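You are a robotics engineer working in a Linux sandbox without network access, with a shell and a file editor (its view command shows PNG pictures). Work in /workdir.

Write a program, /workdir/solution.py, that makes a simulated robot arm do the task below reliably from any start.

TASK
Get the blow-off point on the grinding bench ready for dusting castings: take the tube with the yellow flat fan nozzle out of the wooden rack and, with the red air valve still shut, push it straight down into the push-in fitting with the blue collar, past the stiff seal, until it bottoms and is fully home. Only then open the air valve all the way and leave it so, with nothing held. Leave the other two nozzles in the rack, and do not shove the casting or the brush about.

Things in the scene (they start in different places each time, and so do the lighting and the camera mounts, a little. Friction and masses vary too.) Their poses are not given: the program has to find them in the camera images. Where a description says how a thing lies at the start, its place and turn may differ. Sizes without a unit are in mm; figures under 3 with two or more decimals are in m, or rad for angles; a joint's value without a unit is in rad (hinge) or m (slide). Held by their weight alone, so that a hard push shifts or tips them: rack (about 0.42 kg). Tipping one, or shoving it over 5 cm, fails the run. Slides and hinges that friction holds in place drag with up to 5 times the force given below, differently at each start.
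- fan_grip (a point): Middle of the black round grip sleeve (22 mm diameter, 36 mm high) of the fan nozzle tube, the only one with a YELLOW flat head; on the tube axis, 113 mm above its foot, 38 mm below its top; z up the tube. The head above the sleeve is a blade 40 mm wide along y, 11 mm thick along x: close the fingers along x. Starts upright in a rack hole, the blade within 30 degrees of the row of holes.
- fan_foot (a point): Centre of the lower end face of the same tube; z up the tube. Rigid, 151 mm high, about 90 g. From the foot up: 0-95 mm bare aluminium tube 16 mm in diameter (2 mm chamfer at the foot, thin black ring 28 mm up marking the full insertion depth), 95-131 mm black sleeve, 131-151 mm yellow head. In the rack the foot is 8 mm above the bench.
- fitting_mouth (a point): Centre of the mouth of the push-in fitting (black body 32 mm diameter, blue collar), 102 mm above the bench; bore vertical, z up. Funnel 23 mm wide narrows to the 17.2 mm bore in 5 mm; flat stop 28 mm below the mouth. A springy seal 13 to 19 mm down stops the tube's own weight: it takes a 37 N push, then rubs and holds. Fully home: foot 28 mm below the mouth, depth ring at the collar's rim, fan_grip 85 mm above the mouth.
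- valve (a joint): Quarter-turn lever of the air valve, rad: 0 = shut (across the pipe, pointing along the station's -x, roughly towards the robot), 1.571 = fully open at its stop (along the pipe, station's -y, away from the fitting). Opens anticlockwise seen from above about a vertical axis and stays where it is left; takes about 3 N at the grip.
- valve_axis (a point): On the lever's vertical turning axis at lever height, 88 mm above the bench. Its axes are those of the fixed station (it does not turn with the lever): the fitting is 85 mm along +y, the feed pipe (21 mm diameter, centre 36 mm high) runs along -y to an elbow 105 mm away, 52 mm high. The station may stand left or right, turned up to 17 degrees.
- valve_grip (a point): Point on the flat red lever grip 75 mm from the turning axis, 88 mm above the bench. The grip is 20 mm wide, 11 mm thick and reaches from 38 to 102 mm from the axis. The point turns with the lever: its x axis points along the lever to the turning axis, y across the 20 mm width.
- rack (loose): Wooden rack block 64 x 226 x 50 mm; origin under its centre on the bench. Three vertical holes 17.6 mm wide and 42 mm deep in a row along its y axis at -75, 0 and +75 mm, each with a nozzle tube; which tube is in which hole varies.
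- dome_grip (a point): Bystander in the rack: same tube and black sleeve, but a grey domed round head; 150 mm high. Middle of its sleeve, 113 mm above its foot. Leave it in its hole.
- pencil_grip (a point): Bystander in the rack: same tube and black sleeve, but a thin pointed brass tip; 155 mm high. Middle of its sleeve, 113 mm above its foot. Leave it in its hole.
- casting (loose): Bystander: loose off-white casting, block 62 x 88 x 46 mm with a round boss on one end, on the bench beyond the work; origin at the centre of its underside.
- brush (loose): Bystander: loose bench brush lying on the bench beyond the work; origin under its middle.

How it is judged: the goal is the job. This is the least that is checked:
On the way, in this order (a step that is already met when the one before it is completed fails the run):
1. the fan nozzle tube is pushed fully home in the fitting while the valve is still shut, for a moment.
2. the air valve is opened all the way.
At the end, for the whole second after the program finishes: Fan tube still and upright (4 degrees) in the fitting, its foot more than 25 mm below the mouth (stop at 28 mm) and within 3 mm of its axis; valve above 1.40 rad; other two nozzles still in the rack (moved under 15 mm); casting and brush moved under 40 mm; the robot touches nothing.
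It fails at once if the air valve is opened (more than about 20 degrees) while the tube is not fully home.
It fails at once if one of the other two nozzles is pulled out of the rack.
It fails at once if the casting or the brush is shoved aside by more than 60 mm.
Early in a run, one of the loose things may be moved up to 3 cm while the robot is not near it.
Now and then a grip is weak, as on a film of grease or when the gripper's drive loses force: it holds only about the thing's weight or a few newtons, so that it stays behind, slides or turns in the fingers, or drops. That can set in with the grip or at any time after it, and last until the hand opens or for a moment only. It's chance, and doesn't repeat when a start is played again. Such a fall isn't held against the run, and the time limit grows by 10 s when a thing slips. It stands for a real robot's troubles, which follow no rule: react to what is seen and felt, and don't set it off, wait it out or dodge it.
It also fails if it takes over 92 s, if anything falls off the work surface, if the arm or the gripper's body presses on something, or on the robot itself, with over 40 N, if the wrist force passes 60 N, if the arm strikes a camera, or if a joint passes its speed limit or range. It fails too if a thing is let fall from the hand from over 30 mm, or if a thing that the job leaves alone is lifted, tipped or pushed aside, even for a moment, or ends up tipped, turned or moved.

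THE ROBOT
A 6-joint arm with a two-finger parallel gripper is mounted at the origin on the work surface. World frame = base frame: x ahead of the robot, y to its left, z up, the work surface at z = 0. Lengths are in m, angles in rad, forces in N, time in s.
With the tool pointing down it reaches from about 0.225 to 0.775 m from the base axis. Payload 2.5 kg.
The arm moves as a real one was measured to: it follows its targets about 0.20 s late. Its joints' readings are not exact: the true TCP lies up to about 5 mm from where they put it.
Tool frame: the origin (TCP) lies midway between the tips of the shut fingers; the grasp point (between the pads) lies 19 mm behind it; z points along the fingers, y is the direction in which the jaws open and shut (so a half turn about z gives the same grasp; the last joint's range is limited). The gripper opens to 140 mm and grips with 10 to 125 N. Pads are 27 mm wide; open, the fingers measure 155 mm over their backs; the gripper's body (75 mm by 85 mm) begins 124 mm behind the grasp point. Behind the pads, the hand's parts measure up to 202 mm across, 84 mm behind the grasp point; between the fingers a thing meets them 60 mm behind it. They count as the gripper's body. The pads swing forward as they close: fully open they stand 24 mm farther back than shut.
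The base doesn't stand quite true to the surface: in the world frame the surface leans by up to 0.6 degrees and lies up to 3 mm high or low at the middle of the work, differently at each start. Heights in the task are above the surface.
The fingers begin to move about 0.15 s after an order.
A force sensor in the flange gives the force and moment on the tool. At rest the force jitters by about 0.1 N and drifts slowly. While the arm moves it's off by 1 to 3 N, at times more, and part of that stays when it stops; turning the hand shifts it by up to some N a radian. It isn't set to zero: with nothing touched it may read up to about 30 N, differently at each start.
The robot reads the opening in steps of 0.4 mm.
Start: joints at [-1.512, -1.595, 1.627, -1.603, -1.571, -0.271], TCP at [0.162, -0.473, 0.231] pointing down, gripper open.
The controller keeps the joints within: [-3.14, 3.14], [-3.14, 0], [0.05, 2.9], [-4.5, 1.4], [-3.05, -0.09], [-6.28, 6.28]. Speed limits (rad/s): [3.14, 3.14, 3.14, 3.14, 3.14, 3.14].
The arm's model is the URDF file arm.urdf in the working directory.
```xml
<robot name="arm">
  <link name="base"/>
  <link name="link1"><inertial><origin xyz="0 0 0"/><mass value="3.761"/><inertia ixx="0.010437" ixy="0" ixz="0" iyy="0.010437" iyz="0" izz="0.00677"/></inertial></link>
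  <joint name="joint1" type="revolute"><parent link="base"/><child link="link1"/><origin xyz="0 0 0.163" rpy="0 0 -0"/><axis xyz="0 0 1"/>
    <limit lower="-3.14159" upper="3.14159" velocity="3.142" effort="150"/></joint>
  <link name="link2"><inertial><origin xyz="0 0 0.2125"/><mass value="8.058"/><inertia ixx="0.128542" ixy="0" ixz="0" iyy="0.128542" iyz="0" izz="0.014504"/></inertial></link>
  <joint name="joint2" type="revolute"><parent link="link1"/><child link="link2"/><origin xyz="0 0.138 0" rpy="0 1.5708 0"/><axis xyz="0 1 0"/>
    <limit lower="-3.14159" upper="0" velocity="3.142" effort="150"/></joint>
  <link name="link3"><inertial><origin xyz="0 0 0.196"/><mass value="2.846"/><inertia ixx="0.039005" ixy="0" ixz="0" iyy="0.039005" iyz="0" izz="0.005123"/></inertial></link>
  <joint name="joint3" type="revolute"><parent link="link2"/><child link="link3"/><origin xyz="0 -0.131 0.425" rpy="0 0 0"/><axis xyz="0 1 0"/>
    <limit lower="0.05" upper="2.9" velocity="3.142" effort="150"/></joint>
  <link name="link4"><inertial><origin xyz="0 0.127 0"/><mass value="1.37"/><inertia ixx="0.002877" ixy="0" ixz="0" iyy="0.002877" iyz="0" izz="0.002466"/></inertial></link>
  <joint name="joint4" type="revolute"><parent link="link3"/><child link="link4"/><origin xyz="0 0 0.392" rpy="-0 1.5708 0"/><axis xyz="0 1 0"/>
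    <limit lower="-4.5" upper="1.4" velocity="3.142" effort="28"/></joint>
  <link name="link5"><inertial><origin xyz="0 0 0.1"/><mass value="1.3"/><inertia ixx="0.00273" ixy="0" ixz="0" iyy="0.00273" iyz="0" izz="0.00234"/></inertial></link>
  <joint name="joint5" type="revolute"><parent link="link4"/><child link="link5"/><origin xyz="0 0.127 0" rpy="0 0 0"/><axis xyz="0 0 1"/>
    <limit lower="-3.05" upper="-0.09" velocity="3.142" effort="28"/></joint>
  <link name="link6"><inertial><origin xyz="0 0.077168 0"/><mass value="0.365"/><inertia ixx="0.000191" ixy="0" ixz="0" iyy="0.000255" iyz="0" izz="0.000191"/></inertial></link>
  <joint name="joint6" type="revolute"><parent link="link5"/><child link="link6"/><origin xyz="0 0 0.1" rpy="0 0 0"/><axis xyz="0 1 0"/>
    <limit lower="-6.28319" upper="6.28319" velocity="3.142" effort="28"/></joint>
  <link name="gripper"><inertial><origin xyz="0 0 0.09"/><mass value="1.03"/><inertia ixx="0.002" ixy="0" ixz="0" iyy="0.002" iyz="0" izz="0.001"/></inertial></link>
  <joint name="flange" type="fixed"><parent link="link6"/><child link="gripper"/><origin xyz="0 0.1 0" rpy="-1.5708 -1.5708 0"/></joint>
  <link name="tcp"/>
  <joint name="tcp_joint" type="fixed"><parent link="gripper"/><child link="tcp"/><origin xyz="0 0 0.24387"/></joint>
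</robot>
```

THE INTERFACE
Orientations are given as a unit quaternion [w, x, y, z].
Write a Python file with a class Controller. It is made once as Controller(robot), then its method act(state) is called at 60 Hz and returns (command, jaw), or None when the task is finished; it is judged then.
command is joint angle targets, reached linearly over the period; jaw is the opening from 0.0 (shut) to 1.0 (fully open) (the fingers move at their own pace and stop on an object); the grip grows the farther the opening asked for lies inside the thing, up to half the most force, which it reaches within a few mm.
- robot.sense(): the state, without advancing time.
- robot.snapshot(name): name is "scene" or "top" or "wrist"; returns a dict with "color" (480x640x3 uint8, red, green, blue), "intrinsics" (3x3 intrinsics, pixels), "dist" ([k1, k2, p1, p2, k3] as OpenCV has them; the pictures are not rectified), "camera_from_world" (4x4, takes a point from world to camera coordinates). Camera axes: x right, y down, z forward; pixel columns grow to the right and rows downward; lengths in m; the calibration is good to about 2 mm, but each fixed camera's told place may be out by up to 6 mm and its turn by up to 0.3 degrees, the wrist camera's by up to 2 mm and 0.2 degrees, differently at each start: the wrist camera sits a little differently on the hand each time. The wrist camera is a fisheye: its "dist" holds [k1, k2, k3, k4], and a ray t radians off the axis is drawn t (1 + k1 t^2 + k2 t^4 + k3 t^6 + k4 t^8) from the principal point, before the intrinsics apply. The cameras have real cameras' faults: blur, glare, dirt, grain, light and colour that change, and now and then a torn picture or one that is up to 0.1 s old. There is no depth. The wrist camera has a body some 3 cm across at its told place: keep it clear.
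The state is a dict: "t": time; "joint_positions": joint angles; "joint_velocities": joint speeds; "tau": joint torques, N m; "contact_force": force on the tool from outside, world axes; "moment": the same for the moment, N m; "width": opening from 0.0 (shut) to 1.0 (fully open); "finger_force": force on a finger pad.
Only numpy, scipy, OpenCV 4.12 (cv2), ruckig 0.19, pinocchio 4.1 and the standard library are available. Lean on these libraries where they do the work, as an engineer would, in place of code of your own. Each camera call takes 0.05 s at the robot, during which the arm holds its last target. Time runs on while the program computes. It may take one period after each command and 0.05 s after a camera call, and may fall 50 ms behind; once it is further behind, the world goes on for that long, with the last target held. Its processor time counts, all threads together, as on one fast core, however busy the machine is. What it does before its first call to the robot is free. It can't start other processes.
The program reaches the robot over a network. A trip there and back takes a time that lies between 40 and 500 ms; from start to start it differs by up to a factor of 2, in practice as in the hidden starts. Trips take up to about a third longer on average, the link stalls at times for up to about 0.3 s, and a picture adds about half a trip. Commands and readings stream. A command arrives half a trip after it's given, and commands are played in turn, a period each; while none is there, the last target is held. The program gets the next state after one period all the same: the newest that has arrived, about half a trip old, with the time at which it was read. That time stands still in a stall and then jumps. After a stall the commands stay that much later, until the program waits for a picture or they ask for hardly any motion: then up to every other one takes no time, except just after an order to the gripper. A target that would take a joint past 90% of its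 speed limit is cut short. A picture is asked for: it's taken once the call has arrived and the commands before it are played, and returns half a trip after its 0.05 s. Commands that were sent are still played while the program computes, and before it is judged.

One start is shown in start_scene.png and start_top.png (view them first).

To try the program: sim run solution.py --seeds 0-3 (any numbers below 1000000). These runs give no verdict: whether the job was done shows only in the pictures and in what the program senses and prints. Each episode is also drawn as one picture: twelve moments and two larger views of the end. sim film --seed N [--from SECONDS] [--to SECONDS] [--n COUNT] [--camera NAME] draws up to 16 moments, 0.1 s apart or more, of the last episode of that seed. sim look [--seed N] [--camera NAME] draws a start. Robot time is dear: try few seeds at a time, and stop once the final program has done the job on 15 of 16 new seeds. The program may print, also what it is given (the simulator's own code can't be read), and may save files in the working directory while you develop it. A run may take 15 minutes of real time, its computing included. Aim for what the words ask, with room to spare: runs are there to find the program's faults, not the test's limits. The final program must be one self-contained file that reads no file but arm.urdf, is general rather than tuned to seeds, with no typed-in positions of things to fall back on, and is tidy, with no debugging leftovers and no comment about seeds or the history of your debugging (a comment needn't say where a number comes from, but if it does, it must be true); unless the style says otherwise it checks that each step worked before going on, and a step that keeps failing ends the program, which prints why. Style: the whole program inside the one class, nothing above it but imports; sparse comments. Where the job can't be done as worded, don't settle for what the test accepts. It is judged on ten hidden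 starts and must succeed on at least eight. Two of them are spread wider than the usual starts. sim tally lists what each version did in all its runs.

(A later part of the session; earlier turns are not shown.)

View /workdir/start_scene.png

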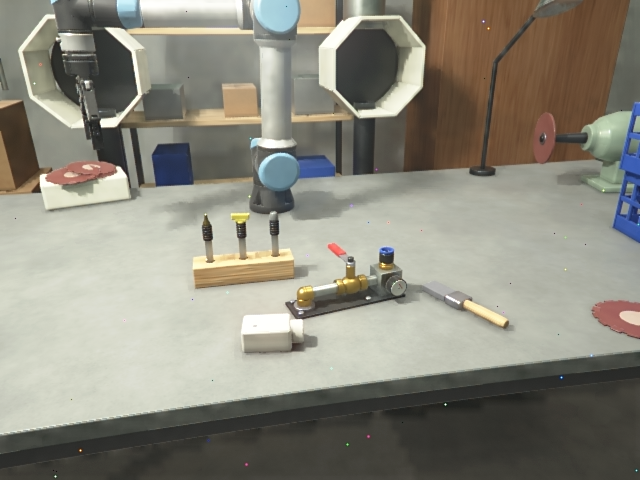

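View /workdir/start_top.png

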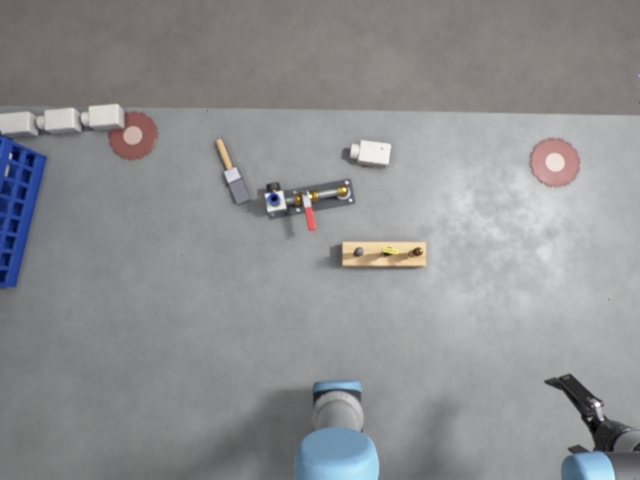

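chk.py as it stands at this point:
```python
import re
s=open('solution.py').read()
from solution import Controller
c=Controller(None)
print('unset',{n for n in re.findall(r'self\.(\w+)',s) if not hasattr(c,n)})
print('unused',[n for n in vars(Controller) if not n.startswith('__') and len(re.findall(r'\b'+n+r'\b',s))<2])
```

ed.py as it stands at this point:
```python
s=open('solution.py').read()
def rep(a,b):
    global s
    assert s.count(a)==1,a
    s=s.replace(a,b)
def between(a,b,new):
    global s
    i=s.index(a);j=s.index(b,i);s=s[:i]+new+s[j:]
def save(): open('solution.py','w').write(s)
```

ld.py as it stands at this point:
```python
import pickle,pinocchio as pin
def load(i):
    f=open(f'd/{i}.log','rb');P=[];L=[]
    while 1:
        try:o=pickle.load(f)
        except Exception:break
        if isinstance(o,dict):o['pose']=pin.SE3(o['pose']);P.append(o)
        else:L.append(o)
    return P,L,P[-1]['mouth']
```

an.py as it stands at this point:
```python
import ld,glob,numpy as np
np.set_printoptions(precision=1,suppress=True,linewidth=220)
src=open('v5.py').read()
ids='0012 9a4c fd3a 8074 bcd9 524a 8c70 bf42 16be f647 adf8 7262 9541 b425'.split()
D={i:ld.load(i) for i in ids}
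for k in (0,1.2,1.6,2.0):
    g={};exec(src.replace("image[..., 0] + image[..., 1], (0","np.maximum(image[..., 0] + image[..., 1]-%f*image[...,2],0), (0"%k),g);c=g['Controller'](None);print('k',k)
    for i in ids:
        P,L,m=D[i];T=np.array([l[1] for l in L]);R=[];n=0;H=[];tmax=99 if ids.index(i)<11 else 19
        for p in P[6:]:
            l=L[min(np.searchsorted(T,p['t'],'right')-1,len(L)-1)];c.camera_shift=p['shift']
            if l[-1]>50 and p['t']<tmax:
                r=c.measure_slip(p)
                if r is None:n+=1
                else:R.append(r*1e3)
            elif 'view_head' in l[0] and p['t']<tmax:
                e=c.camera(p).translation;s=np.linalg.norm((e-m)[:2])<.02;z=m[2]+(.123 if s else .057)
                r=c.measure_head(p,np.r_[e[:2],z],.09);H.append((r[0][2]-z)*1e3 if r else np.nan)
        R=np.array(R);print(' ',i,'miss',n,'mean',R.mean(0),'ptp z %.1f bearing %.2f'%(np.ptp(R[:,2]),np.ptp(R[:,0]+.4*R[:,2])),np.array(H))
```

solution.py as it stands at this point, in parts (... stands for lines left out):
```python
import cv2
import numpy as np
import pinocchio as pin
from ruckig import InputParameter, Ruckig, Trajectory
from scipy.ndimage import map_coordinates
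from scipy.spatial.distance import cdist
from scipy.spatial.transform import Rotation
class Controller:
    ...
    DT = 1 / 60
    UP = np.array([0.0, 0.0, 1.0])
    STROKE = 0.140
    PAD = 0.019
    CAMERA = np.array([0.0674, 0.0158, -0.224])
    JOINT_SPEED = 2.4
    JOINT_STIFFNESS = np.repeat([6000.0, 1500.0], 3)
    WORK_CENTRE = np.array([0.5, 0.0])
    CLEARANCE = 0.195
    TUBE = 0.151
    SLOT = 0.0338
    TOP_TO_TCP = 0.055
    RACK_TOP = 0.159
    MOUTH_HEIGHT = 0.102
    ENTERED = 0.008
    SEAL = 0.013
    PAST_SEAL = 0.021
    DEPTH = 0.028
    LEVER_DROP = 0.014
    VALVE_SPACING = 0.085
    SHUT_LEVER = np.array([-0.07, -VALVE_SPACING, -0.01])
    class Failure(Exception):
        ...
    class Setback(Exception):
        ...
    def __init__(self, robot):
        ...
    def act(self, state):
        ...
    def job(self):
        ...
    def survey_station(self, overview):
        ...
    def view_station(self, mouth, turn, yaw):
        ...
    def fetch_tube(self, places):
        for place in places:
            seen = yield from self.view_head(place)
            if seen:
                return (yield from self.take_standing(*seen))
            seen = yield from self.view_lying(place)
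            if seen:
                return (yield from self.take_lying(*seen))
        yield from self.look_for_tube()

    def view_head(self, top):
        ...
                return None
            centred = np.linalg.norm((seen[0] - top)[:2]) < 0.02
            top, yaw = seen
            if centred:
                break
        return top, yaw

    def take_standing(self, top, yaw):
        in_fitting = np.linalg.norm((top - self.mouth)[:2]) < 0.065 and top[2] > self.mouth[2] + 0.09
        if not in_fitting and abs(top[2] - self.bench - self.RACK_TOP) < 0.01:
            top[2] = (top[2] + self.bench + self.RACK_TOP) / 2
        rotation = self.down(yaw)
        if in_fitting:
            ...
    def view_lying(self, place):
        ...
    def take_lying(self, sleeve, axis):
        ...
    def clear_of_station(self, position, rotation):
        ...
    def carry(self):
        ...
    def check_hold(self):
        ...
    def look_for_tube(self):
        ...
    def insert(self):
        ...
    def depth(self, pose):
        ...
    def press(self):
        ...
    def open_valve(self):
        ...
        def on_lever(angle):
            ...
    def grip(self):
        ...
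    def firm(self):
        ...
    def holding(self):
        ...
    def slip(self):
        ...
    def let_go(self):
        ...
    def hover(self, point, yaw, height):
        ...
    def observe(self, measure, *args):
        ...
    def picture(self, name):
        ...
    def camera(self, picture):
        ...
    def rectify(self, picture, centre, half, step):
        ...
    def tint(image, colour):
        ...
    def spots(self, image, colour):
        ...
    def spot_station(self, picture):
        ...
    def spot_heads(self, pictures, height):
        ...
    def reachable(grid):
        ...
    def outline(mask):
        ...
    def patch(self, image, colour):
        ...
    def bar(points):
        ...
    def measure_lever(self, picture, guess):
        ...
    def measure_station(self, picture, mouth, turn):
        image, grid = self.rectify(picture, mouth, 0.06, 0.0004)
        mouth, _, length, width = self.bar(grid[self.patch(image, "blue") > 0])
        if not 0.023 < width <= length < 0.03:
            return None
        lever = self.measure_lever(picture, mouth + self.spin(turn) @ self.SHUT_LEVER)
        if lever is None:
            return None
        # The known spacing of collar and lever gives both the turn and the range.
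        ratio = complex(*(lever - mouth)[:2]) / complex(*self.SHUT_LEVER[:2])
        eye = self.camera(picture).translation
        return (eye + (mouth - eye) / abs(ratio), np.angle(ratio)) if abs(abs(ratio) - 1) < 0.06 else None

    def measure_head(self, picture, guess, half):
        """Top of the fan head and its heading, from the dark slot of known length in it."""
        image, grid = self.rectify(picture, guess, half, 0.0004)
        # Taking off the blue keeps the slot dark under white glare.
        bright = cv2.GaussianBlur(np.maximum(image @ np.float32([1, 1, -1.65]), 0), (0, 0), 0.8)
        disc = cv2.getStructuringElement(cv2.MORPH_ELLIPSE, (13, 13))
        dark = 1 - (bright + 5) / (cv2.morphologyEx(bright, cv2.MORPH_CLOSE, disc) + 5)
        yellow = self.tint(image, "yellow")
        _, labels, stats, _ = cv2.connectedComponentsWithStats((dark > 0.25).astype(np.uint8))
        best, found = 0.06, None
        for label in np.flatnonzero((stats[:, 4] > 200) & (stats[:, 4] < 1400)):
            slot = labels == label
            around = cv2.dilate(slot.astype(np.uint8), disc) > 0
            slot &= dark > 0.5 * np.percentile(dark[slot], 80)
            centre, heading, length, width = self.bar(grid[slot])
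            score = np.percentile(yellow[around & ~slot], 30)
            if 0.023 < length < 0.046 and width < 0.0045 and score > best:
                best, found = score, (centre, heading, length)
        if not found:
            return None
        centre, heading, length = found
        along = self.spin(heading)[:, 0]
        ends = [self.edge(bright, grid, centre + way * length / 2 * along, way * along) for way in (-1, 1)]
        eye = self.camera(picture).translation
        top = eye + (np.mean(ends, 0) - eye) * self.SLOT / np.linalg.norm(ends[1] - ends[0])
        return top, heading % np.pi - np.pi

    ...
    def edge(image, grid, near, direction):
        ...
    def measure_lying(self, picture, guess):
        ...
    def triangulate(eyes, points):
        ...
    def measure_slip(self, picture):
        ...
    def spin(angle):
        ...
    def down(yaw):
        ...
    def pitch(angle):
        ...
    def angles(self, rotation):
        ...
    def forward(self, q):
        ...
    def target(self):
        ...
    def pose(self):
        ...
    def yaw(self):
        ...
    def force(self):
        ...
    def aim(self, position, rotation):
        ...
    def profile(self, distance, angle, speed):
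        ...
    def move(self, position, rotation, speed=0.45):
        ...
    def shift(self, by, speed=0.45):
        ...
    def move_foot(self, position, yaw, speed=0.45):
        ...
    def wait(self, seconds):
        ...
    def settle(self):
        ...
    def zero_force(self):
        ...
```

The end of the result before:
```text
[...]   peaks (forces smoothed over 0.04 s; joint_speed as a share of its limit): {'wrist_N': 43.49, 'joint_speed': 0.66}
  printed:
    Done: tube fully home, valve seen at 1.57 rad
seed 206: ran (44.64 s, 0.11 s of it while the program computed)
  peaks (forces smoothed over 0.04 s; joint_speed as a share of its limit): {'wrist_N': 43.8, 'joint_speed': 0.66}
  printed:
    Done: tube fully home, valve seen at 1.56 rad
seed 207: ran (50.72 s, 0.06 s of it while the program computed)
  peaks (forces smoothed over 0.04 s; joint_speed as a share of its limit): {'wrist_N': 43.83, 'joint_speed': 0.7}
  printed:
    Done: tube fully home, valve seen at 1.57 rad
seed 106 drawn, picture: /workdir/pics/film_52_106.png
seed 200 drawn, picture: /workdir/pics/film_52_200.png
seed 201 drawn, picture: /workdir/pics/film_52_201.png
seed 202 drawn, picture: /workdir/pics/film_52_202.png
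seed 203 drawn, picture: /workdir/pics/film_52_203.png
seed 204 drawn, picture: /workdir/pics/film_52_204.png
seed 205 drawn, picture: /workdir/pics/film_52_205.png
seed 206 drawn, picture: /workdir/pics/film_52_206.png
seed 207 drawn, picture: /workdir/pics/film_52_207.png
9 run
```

```bash
cd /workdir; sed -i '/^    PAD = /d' solution.py; python3 chk.py; sim run solution.py --seeds 208-215 | grep -v -e printed -e drawn; python3 - <<'E'
import cv2,glob,numpy as np
I=[]
for s in range(200,216):
    m=cv2.imread(glob.glob(f'pics/film_*_{s}.png')[0])
    a=np.vstack([m[60:210,40:270],m[510:660,940:1170]])
    I.append(cv2.putText(np.hstack([a,m[675:975,170:420]]),str(s),(235,290),0,.7,(0,255,0),2))
cv2.imwrite('m.png',np.vstack([np.hstack(I[i:i+4]) for i in range(0,16,4)]))
E
sim tally
```

View /workdir/m.png

```text
unset set()
unused []
seed 208: ran (51.15 s, 0.1 s of it while the program computed)
  peaks (forces smoothed over 0.04 s; joint_speed as a share of its limit): {'wrist_N': 44.04, 'joint_speed': 0.67}
    Gripping again: the pads press too lightly
    Gripping again: the pads press too lightly
    Done: tube fully home, valve seen at 1.57 rad
seed 209: ran (47.68 s, 0.11 s of it while the program computed)
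  peaks (forces smoothed over 0.04 s; joint_speed as a share of its limit): {'wrist_N': 43.24, 'joint_speed': 0.62}
    Done: tube fully home, valve seen at 1.57 rad
seed 210: ran (50.51 s, 0.1 s of it while the program computed)
  peaks (forces smoothed over 0.04 s; joint_speed as a share of its limit): {'wrist_N': 43.7, 'joint_speed': 0.62}
    Done: tube fully home, valve seen at 1.57 rad
seed 211: ran (47.23 s, 0.11 s of it while the program computed)
  peaks (forces smoothed over 0.04 s; joint_speed as a share of its limit): {'wrist_N': 43.85, 'joint_speed': 0.65}
    Done: tube fully home, valve seen at 1.57 rad
seed 212: ran (45.7 s)
  peaks (forces smoothed over 0.04 s; joint_speed as a share of its limit): {'wrist_N': 44.09, 'joint_speed': 0.67}
    Done: tube fully home, valve seen at 1.57 rad
seed 213: ran (53.51 s, 0.11 s of it while the program computed)
  peaks (forces smoothed over 0.04 s; joint_speed as a share of its limit): {'wrist_N': 43.26, 'joint_speed': 0.61}
    Trying again: the tube is not between the fingers
    Done: tube fully home, valve seen at 1.58 rad
seed 214: ran (71.77 s, 0.29 s of it while the program computed)
  peaks (forces smoothed over 0.04 s; joint_speed as a share of its limit): {'wrist_N': 1.68, 'joint_speed': 0.64}
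    Trying again: the tube is not where it should be
    Stopped: the tube fell too far out or too near the valve to be picked up
seed 215: ran (47.14 s, 0.11 s of it while the program computed)
  peaks (forces smoothed over 0.04 s; joint_speed as a share of its limit): {'wrist_N': 43.42, 'joint_speed': 0.69}
    Done: tube fully home, valve seen at 1.56 rad
8 run
versions 1-5: 12 runs
version 6, dev.py: 2 runs, on seeds 1-2; peak wrist force 46 N, highest fall 0 mm, largest shift of a thing to be left alone 0 mm
version 7, dev.py: 8 runs, on seeds 4-11; peak wrist force 46 N, highest fall 0 mm, largest shift of a thing to be left alone 0 mm
version 8, devf.py: 4 runs, on seeds 12-15; peak wrist force 46 N, highest fall 148 mm, largest shift of a thing to be left alone 1 mm
version 9, devf.py: 2 runs, on seeds 16-17; peak wrist force 44 N, highest fall 0 mm, largest shift of a thing to be left alone 0 mm
version 10, devf.py: 1 runs, on seeds 18; peak wrist force 45 N, highest fall 0 mm, largest shift of a thing to be left alone 0 mm
version 11, devf.py: 3 runs, on seeds 19-21; peak wrist force 43 N, highest fall 160 mm, largest shift of a thing to be left alone 2 mm
version 12, devf.py: 1 runs, on seeds 22; peak wrist force 4 N, highest fall 157 mm, largest shift of a thing to be left alone 2 mm
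version 13, solution.py: 8 runs, on seeds 100-107; peak wrist force 45 N, highest fall 16 mm, largest shift of a thing to be left alone 1 mm
version 14, dev.py: 1 runs, on seeds 106; peak wrist force 45 N, highest fall 0 mm, largest shift of a thing to be left alone 0 mm
version 15, devf.py: 1 runs, on seeds 17; peak wrist force 47 N, highest fall 0 mm, largest shift of a thing to be left alone 0 mm
version 16, solution.py: 9 runs, on seeds 106,200-207; peak wrist force 45 N, highest fall 0 mm, largest shift of a thing to be left alone 0 mm
version 17, solution.py as it stands: 8 runs, on seeds 208-215; peak wrist force 44 N, highest fall 0 mm, largest shift of a thing to be left alone 0 mm
```

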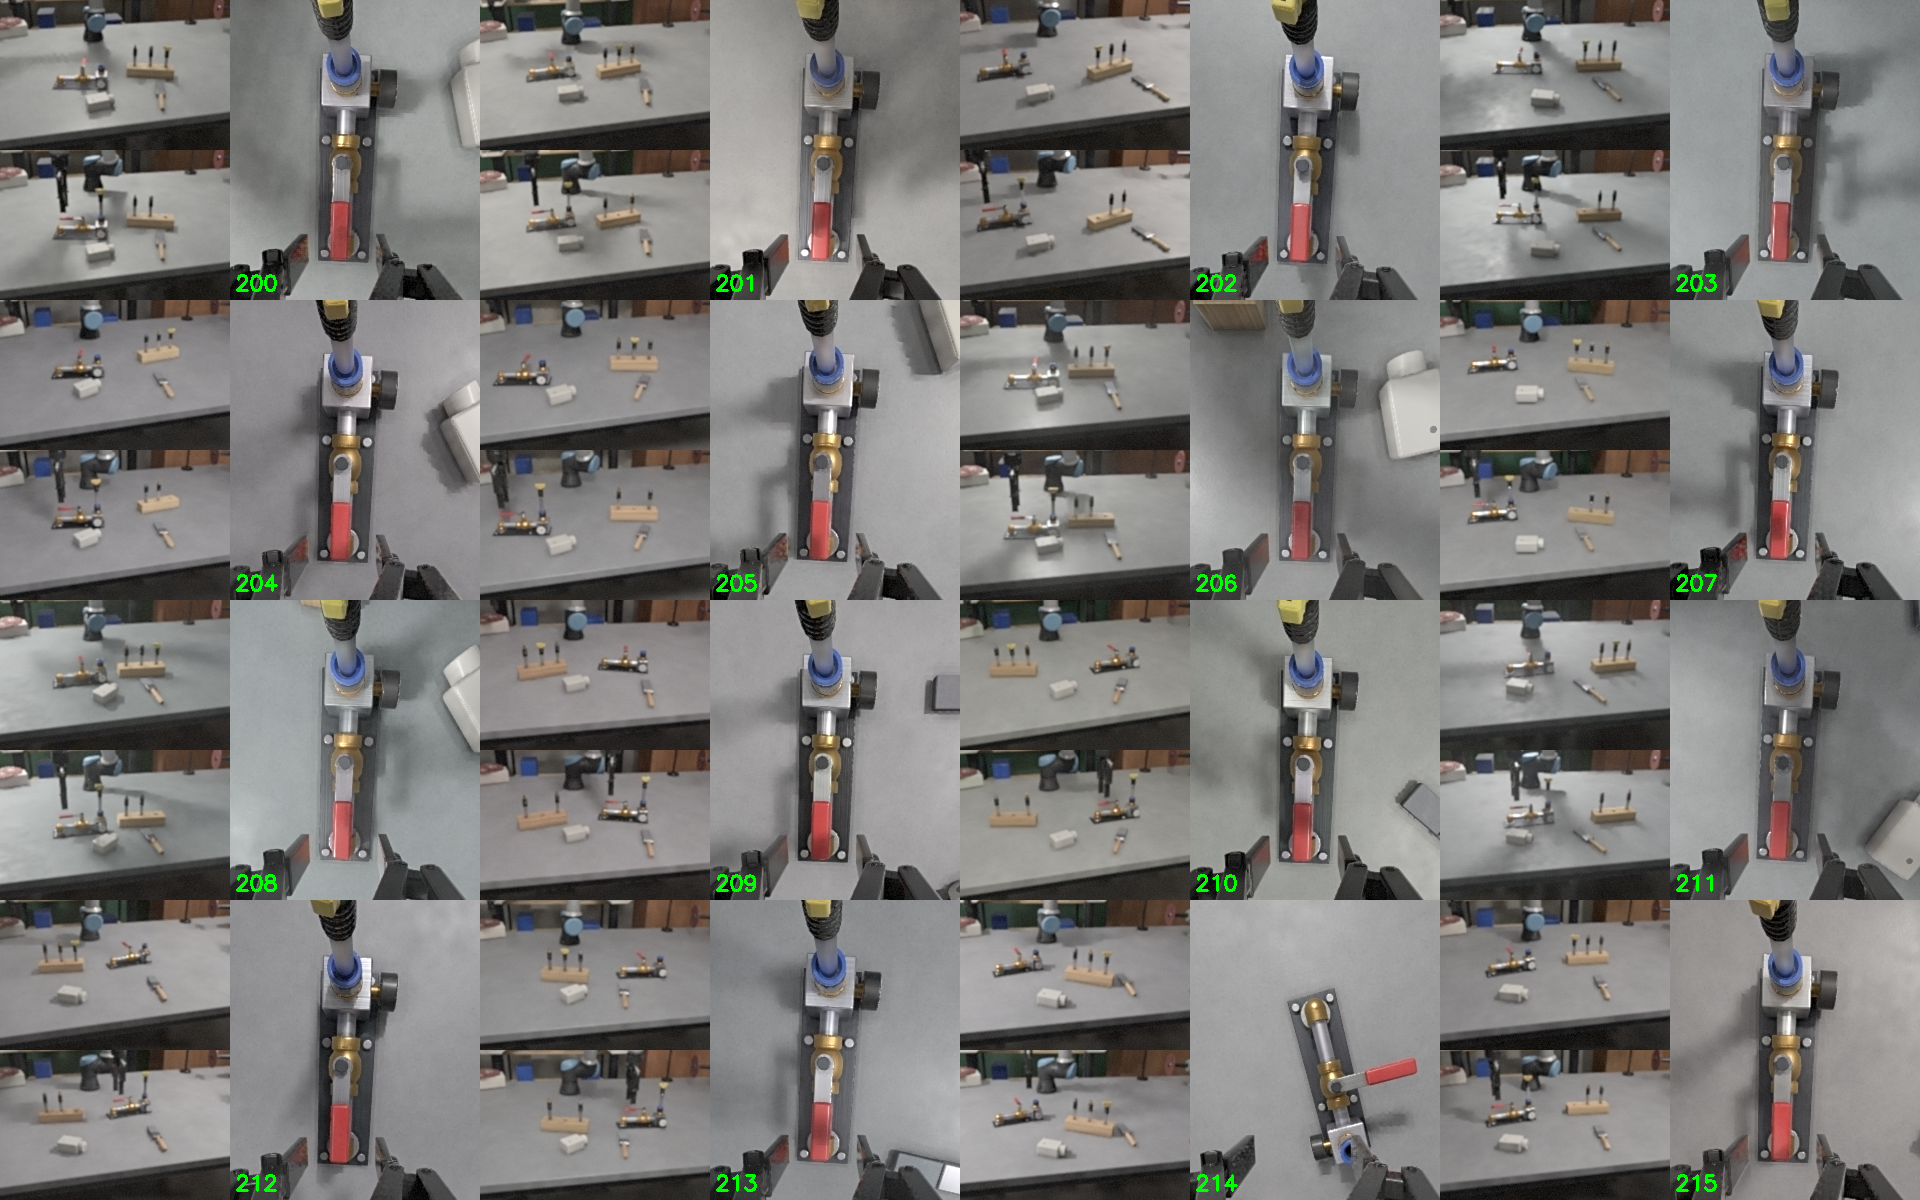

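```bash
cd /workdir; sim film --seed 214 --from 10.5 --to 12 --n 2 --camera wrist; sim film --seed 213 --from 11 --to 15 --n 4 --camera wrist; cp $(ls -t pics/part_*_214.png|head -1) m.png; cp $(ls -t pics/part_*_213.png|head -1) m2.png
```

View /workdir/m.png

View /workdir/m2.png

```text
picture: /workdir/pics/part_3_214.png
picture: /workdir/pics/part_4_213.png
```

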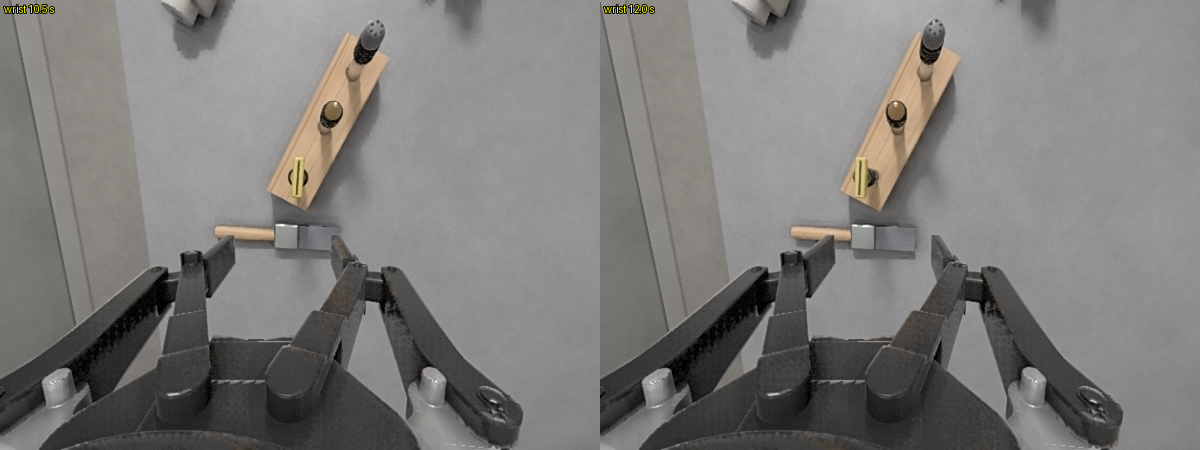

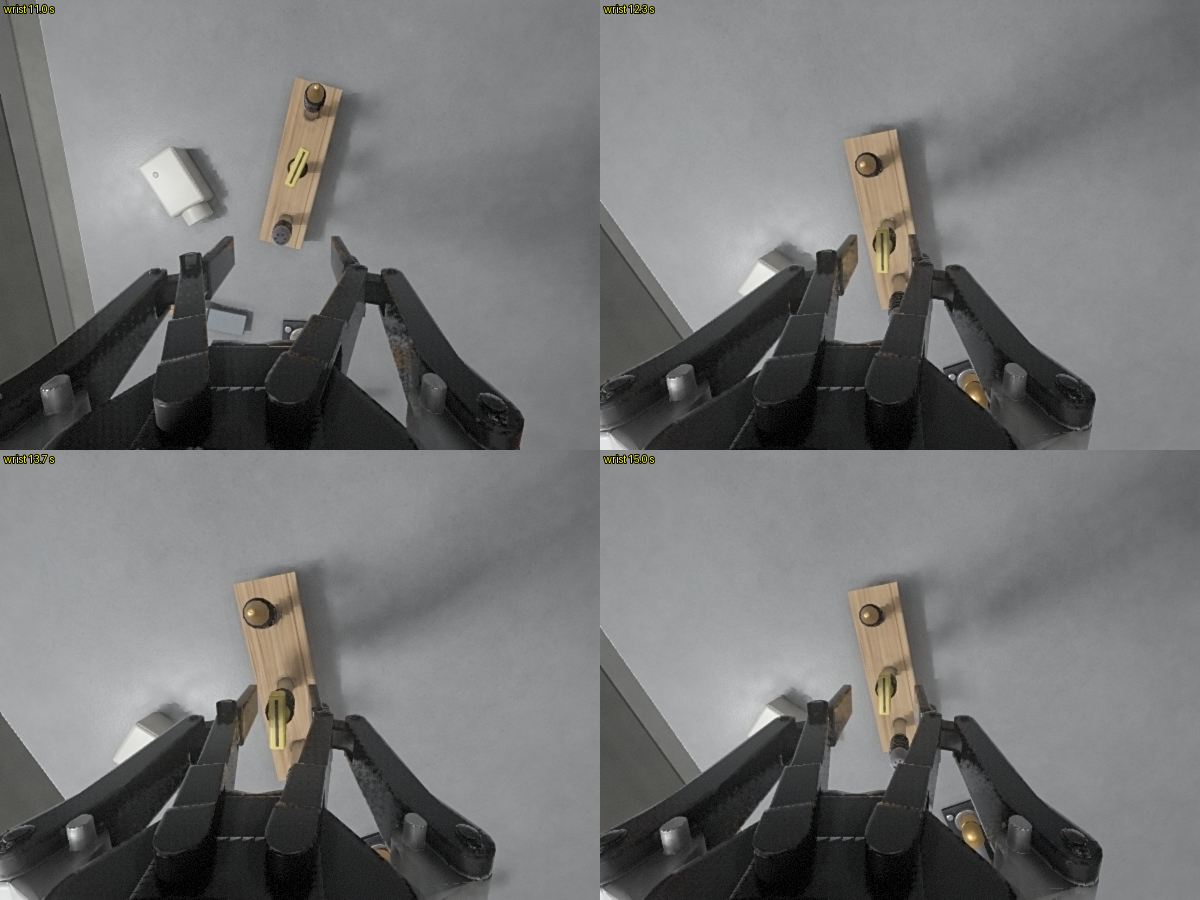

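```bash
cd /workdir; cp solution.py v6.py; cat > edit.py <<'E'
from ed import *
between("    def measure_head(","        disc = ",'''    def measure_head(self, picture, guess, half):
        """Top of the fan head and its heading, from the dark slot of known length in it."""
        image, grid = self.rectify(picture, guess, half, 0.0004)
        eye = self.camera(picture).translation
        # Taking off the blue keeps the slot dark under white glare; plain brightness is sharper.
        return self.find_slot(image, grid, eye, [1, 1, -1.65]) or self.find_slot(image, grid, eye, [1, 1, 0])

    def find_slot(self, image, grid, eye, mix):
        bright = cv2.GaussianBlur(np.maximum(image @ np.float32(mix), 0), (0, 0), 0.8)
''')
rep("        eye = self.camera(picture).translation\n        top = eye","        top = eye")
save()
E
python3 edit.py; python3 chk.py; cat > an.py <<'E'
import ld,glob,cv2,numpy as np,solution,v6
np.set_printoptions(precision=4,suppress=True,legacy='1.25')
a,b=v6.Controller(None),solution.Controller(None)
P,L,m=ld.load('0012');p=dict(P[6]);e=a.camera(p).translation;g=np.r_[e[:2],.159]
for n,im in (('214a',cv2.imread('m.png')[:,:600]),('214b',cv2.imread('m.png')[:,600:]),('213',cv2.imread('m2.png')[:450,:600])):
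    p['color']=cv2.resize(im,(640,480),interpolation=cv2.INTER_CUBIC)[...,::-1].copy();print(n,a.measure_head(p,g,.09),b.measure_head(p,g,.09))
from collections import Counter
C=Counter();E=[]
for f in glob.glob('d/*.log'):
    P,L,m=ld.load(f[2:6]);T=np.array([l[1] for l in L])
    for p in P[6:]:
        if p['name']!='wrist':continue
        l=L[min(np.searchsorted(T,p['t'],'right')-1,len(L)-1)];e=a.camera(p).translation
        far='view_head' in l[0]
        if far:args=(e-[0,0,.259],.09)
        elif 'take_standing' in l[0] or 'slip' in l[0]:args=(p['pose'].act(np.array([0,0,-.055])),.045)
        else:continue
        x,y=a.measure_head(p,*args),b.measure_head(p,*args)
        C['same' if x and np.array_equal(x[0],y[0]) else 'none' if not y else 'gained' if not x else 'DIFF']+=1
        if far and x:
            q=cv2.cvtColor(p['color'],cv2.COLOR_RGB2YCrCb);q[...,1:]=cv2.GaussianBlur(q[...,1:],(0,0),1.5);q=dict(p,color=cv2.cvtColor(q,cv2.COLOR_YCrCb2RGB))
            u,v=a.measure_head(q,*args),b.measure_head(q,*args);C['blur total']+=1;C['blur old miss']+=not u;C['blur new miss']+=not v
            if v and not u:E.append(v[0]-x[0])
print(C,np.abs(E).max(0) if E else '')
E
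python3 an.py; diff v6.py solution.py
```

```text
unset set()
unused []
214a None None
214b None None
213 None None
Counter({'same': 370, 'blur total': 112, 'none': 40, 'blur old miss': 0, 'blur new miss': 0}) 
533,534c533,538
<         # Taking off the blue keeps the slot dark under white glare.
<         bright = cv2.GaussianBlur(np.maximum(image @ np.float32([1, 1, -1.65]), 0), (0, 0), 0.8)
---
>         eye = self.camera(picture).translation
>         # Taking off the blue keeps the slot dark under white glare; plain brightness is sharper.
>         return self.find_slot(image, grid, eye, [1, 1, -1.65]) or self.find_slot(image, grid, eye, [1, 1, 0])
> 
>     def find_slot(self, image, grid, eye, mix):
>         bright = cv2.GaussianBlur(np.maximum(image @ np.float32(mix), 0), (0, 0), 0.8)
553d556
<         eye = self.camera(picture).translation
```

```bash
cd /workdir; cp m.png f214.png; cp m2.png f213.png; cat > an2.py <<'E'
import ld,cv2,numpy as np,solution
c=solution.Controller(None);P,L,m=ld.load('0012');p=dict(P[6]);e=c.camera(p).translation;O=[]
A,B=cv2.imread('f214.png'),cv2.imread('f213.png')
for n,im,g in (('214a',A[:,:600],np.r_[e[:2],.159]),('214b',A[:,600:],np.r_[e[:2],.159]),('213a',B[:450,:600],np.r_[e[:2],.159]),('213c',B[450:,:600],p['pose'].act(np.array([0,0,-.055]))),('ref',P[6]['color'][...,::-1],np.r_[e[:2],.159])):
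    p['color']=cv2.resize(im,(640,480),interpolation=cv2.INTER_CUBIC)[...,::-1].copy()
    image,grid=c.rectify(p,g,.06,.0004);col=[image[...,::-1]]
    for mix in ([1,1,-1.65],[1,1,0]):
        bright=cv2.GaussianBlur(np.maximum(image@np.float32(mix),0),(0,0),.8);disc=cv2.getStructuringElement(cv2.MORPH_ELLIPSE,(13,13))
        dark=1-(bright+5)/(cv2.morphologyEx(bright,cv2.MORPH_CLOSE,disc)+5);y=c.tint(image,'yellow');col.append(np.dstack([dark*255,dark*255,(dark>.25)*255]))
        _,lab,st,_=cv2.connectedComponentsWithStats((dark>.25).astype(np.uint8))
        for l in np.flatnonzero(st[:,4]>100)[1:]:
            s=lab==l;ar=cv2.dilate(s.astype(np.uint8),disc)>0;s&=dark>.5*np.percentile(dark[s],80);b=c.bar(grid[s]);sc=np.percentile(y[ar&~s],30)
            if sc>.02:print(n,mix,st[l,4],'len %.1f w %.1f score %.2f'%(b[2]*1e3,b[3]*1e3,sc))
    O.append(np.vstack(col))
cv2.imwrite('m3.png',np.clip(np.hstack(O),0,255).astype('uint8'))
E
python3 an2.py
```

View /workdir/m3.png

```text
214a [1, 1, -1.65] 111 len 20.2 w 0.9 score 0.17
214a [1, 1, 0] 223 len 22.3 w 1.6 score 0.16
214b [1, 1, -1.65] 126 len 21.1 w 1.0 score 0.16
214b [1, 1, 0] 221 len 22.6 w 1.6 score 0.15
213a [1, 1, -1.65] 140 len 8.5 w 2.7 score 0.03
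213a [1, 1, 0] 218 len 22.8 w 1.6 score 0.18
213a [1, 1, 0] 105 len 8.9 w 2.2 score 0.03
213a [1, 1, 0] 190 len 9.3 w 2.9 score 0.03
213c [1, 1, -1.65] 297 len 14.7 w 3.4 score 0.02
213c [1, 1, -1.65] 186 len 21.9 w 1.4 score 0.17
213c [1, 1, 0] 330 len 17.6 w 4.8 score 0.02
213c [1, 1, 0] 197 len 22.8 w 1.4 score 0.17
ref [1, 1, -1.65] 567 len 32.5 w 2.4 score 0.32
ref [1, 1, -1.65] 305 len 15.4 w 4.2 score 0.04
ref [1, 1, -1.65] 266 len 12.8 w 3.0 score 0.04
ref [1, 1, 0] 519 len 33.0 w 2.1 score 0.31
ref [1, 1, 0] 325 len 15.8 w 4.2 score 0.04
ref [1, 1, 0] 307 len 13.2 w 3.2 score 0.04
```

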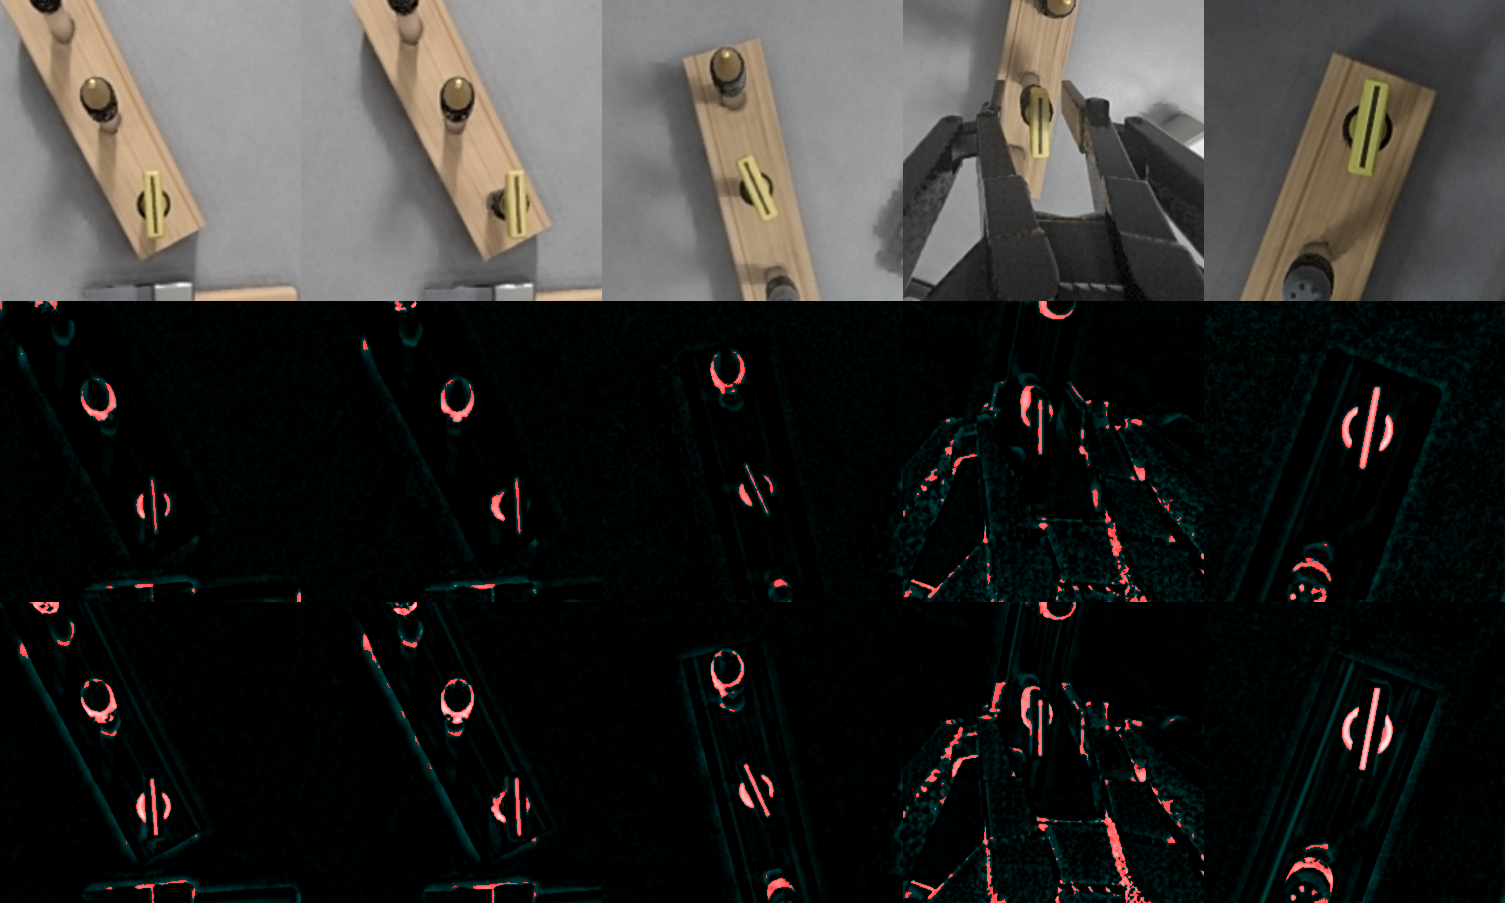

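```bash
cd /workdir; sed -i "s/O=\[\]$/O=[];K=p['intrinsics']/; s/^    image,grid=c.rectify/    p['intrinsics']=K@np.diag([.68,.68,1]) if n!='ref' else K\n    image,grid=c.rectify/; s/g,.06,.0004/g,.09,.0004/" an2.py; python3 an2.py | grep -v "score 0.0"; for a in "214 wrist" "213 wrist" "214 top"; do set -- $a; sim look --seed $1 --camera $2; done; python3 - <<'E'
import cv2,numpy as np
I=[cv2.imread(f'pics/look_{i}.png') for i in (8,9,10)];print([np.median(i[:240].reshape(-1,3),0) for i in I]);cv2.imwrite('m.png',np.hstack(I))
E
```

View /workdir/m.png

```text
214a [1, 1, -1.65] 250 len 30.1 w 1.3 score 0.17
214a [1, 1, 0] 481 len 33.2 w 2.3 score 0.17
214b [1, 1, -1.65] 270 len 31.2 w 1.4 score 0.16
214b [1, 1, 0] 505 len 33.8 w 2.4 score 0.15
213a [1, 1, -1.65] 217 len 30.6 w 1.2 score 0.19
213a [1, 1, 0] 473 len 33.3 w 2.3 score 0.18
213c [1, 1, -1.65] 456 len 33.3 w 2.2 score 0.17
213c [1, 1, 0] 462 len 35.2 w 2.2 score 0.17
ref [1, 1, -1.65] 567 len 32.5 w 2.4 score 0.32
ref [1, 1, 0] 519 len 33.0 w 2.1 score 0.31
picture: /workdir/pics/look_8.png
picture: /workdir/pics/look_9.png
picture: /workdir/pics/look_10.png
[array([171., 171., 172.]), array([157., 154., 155.]), array([180., 171., 167.])]
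```

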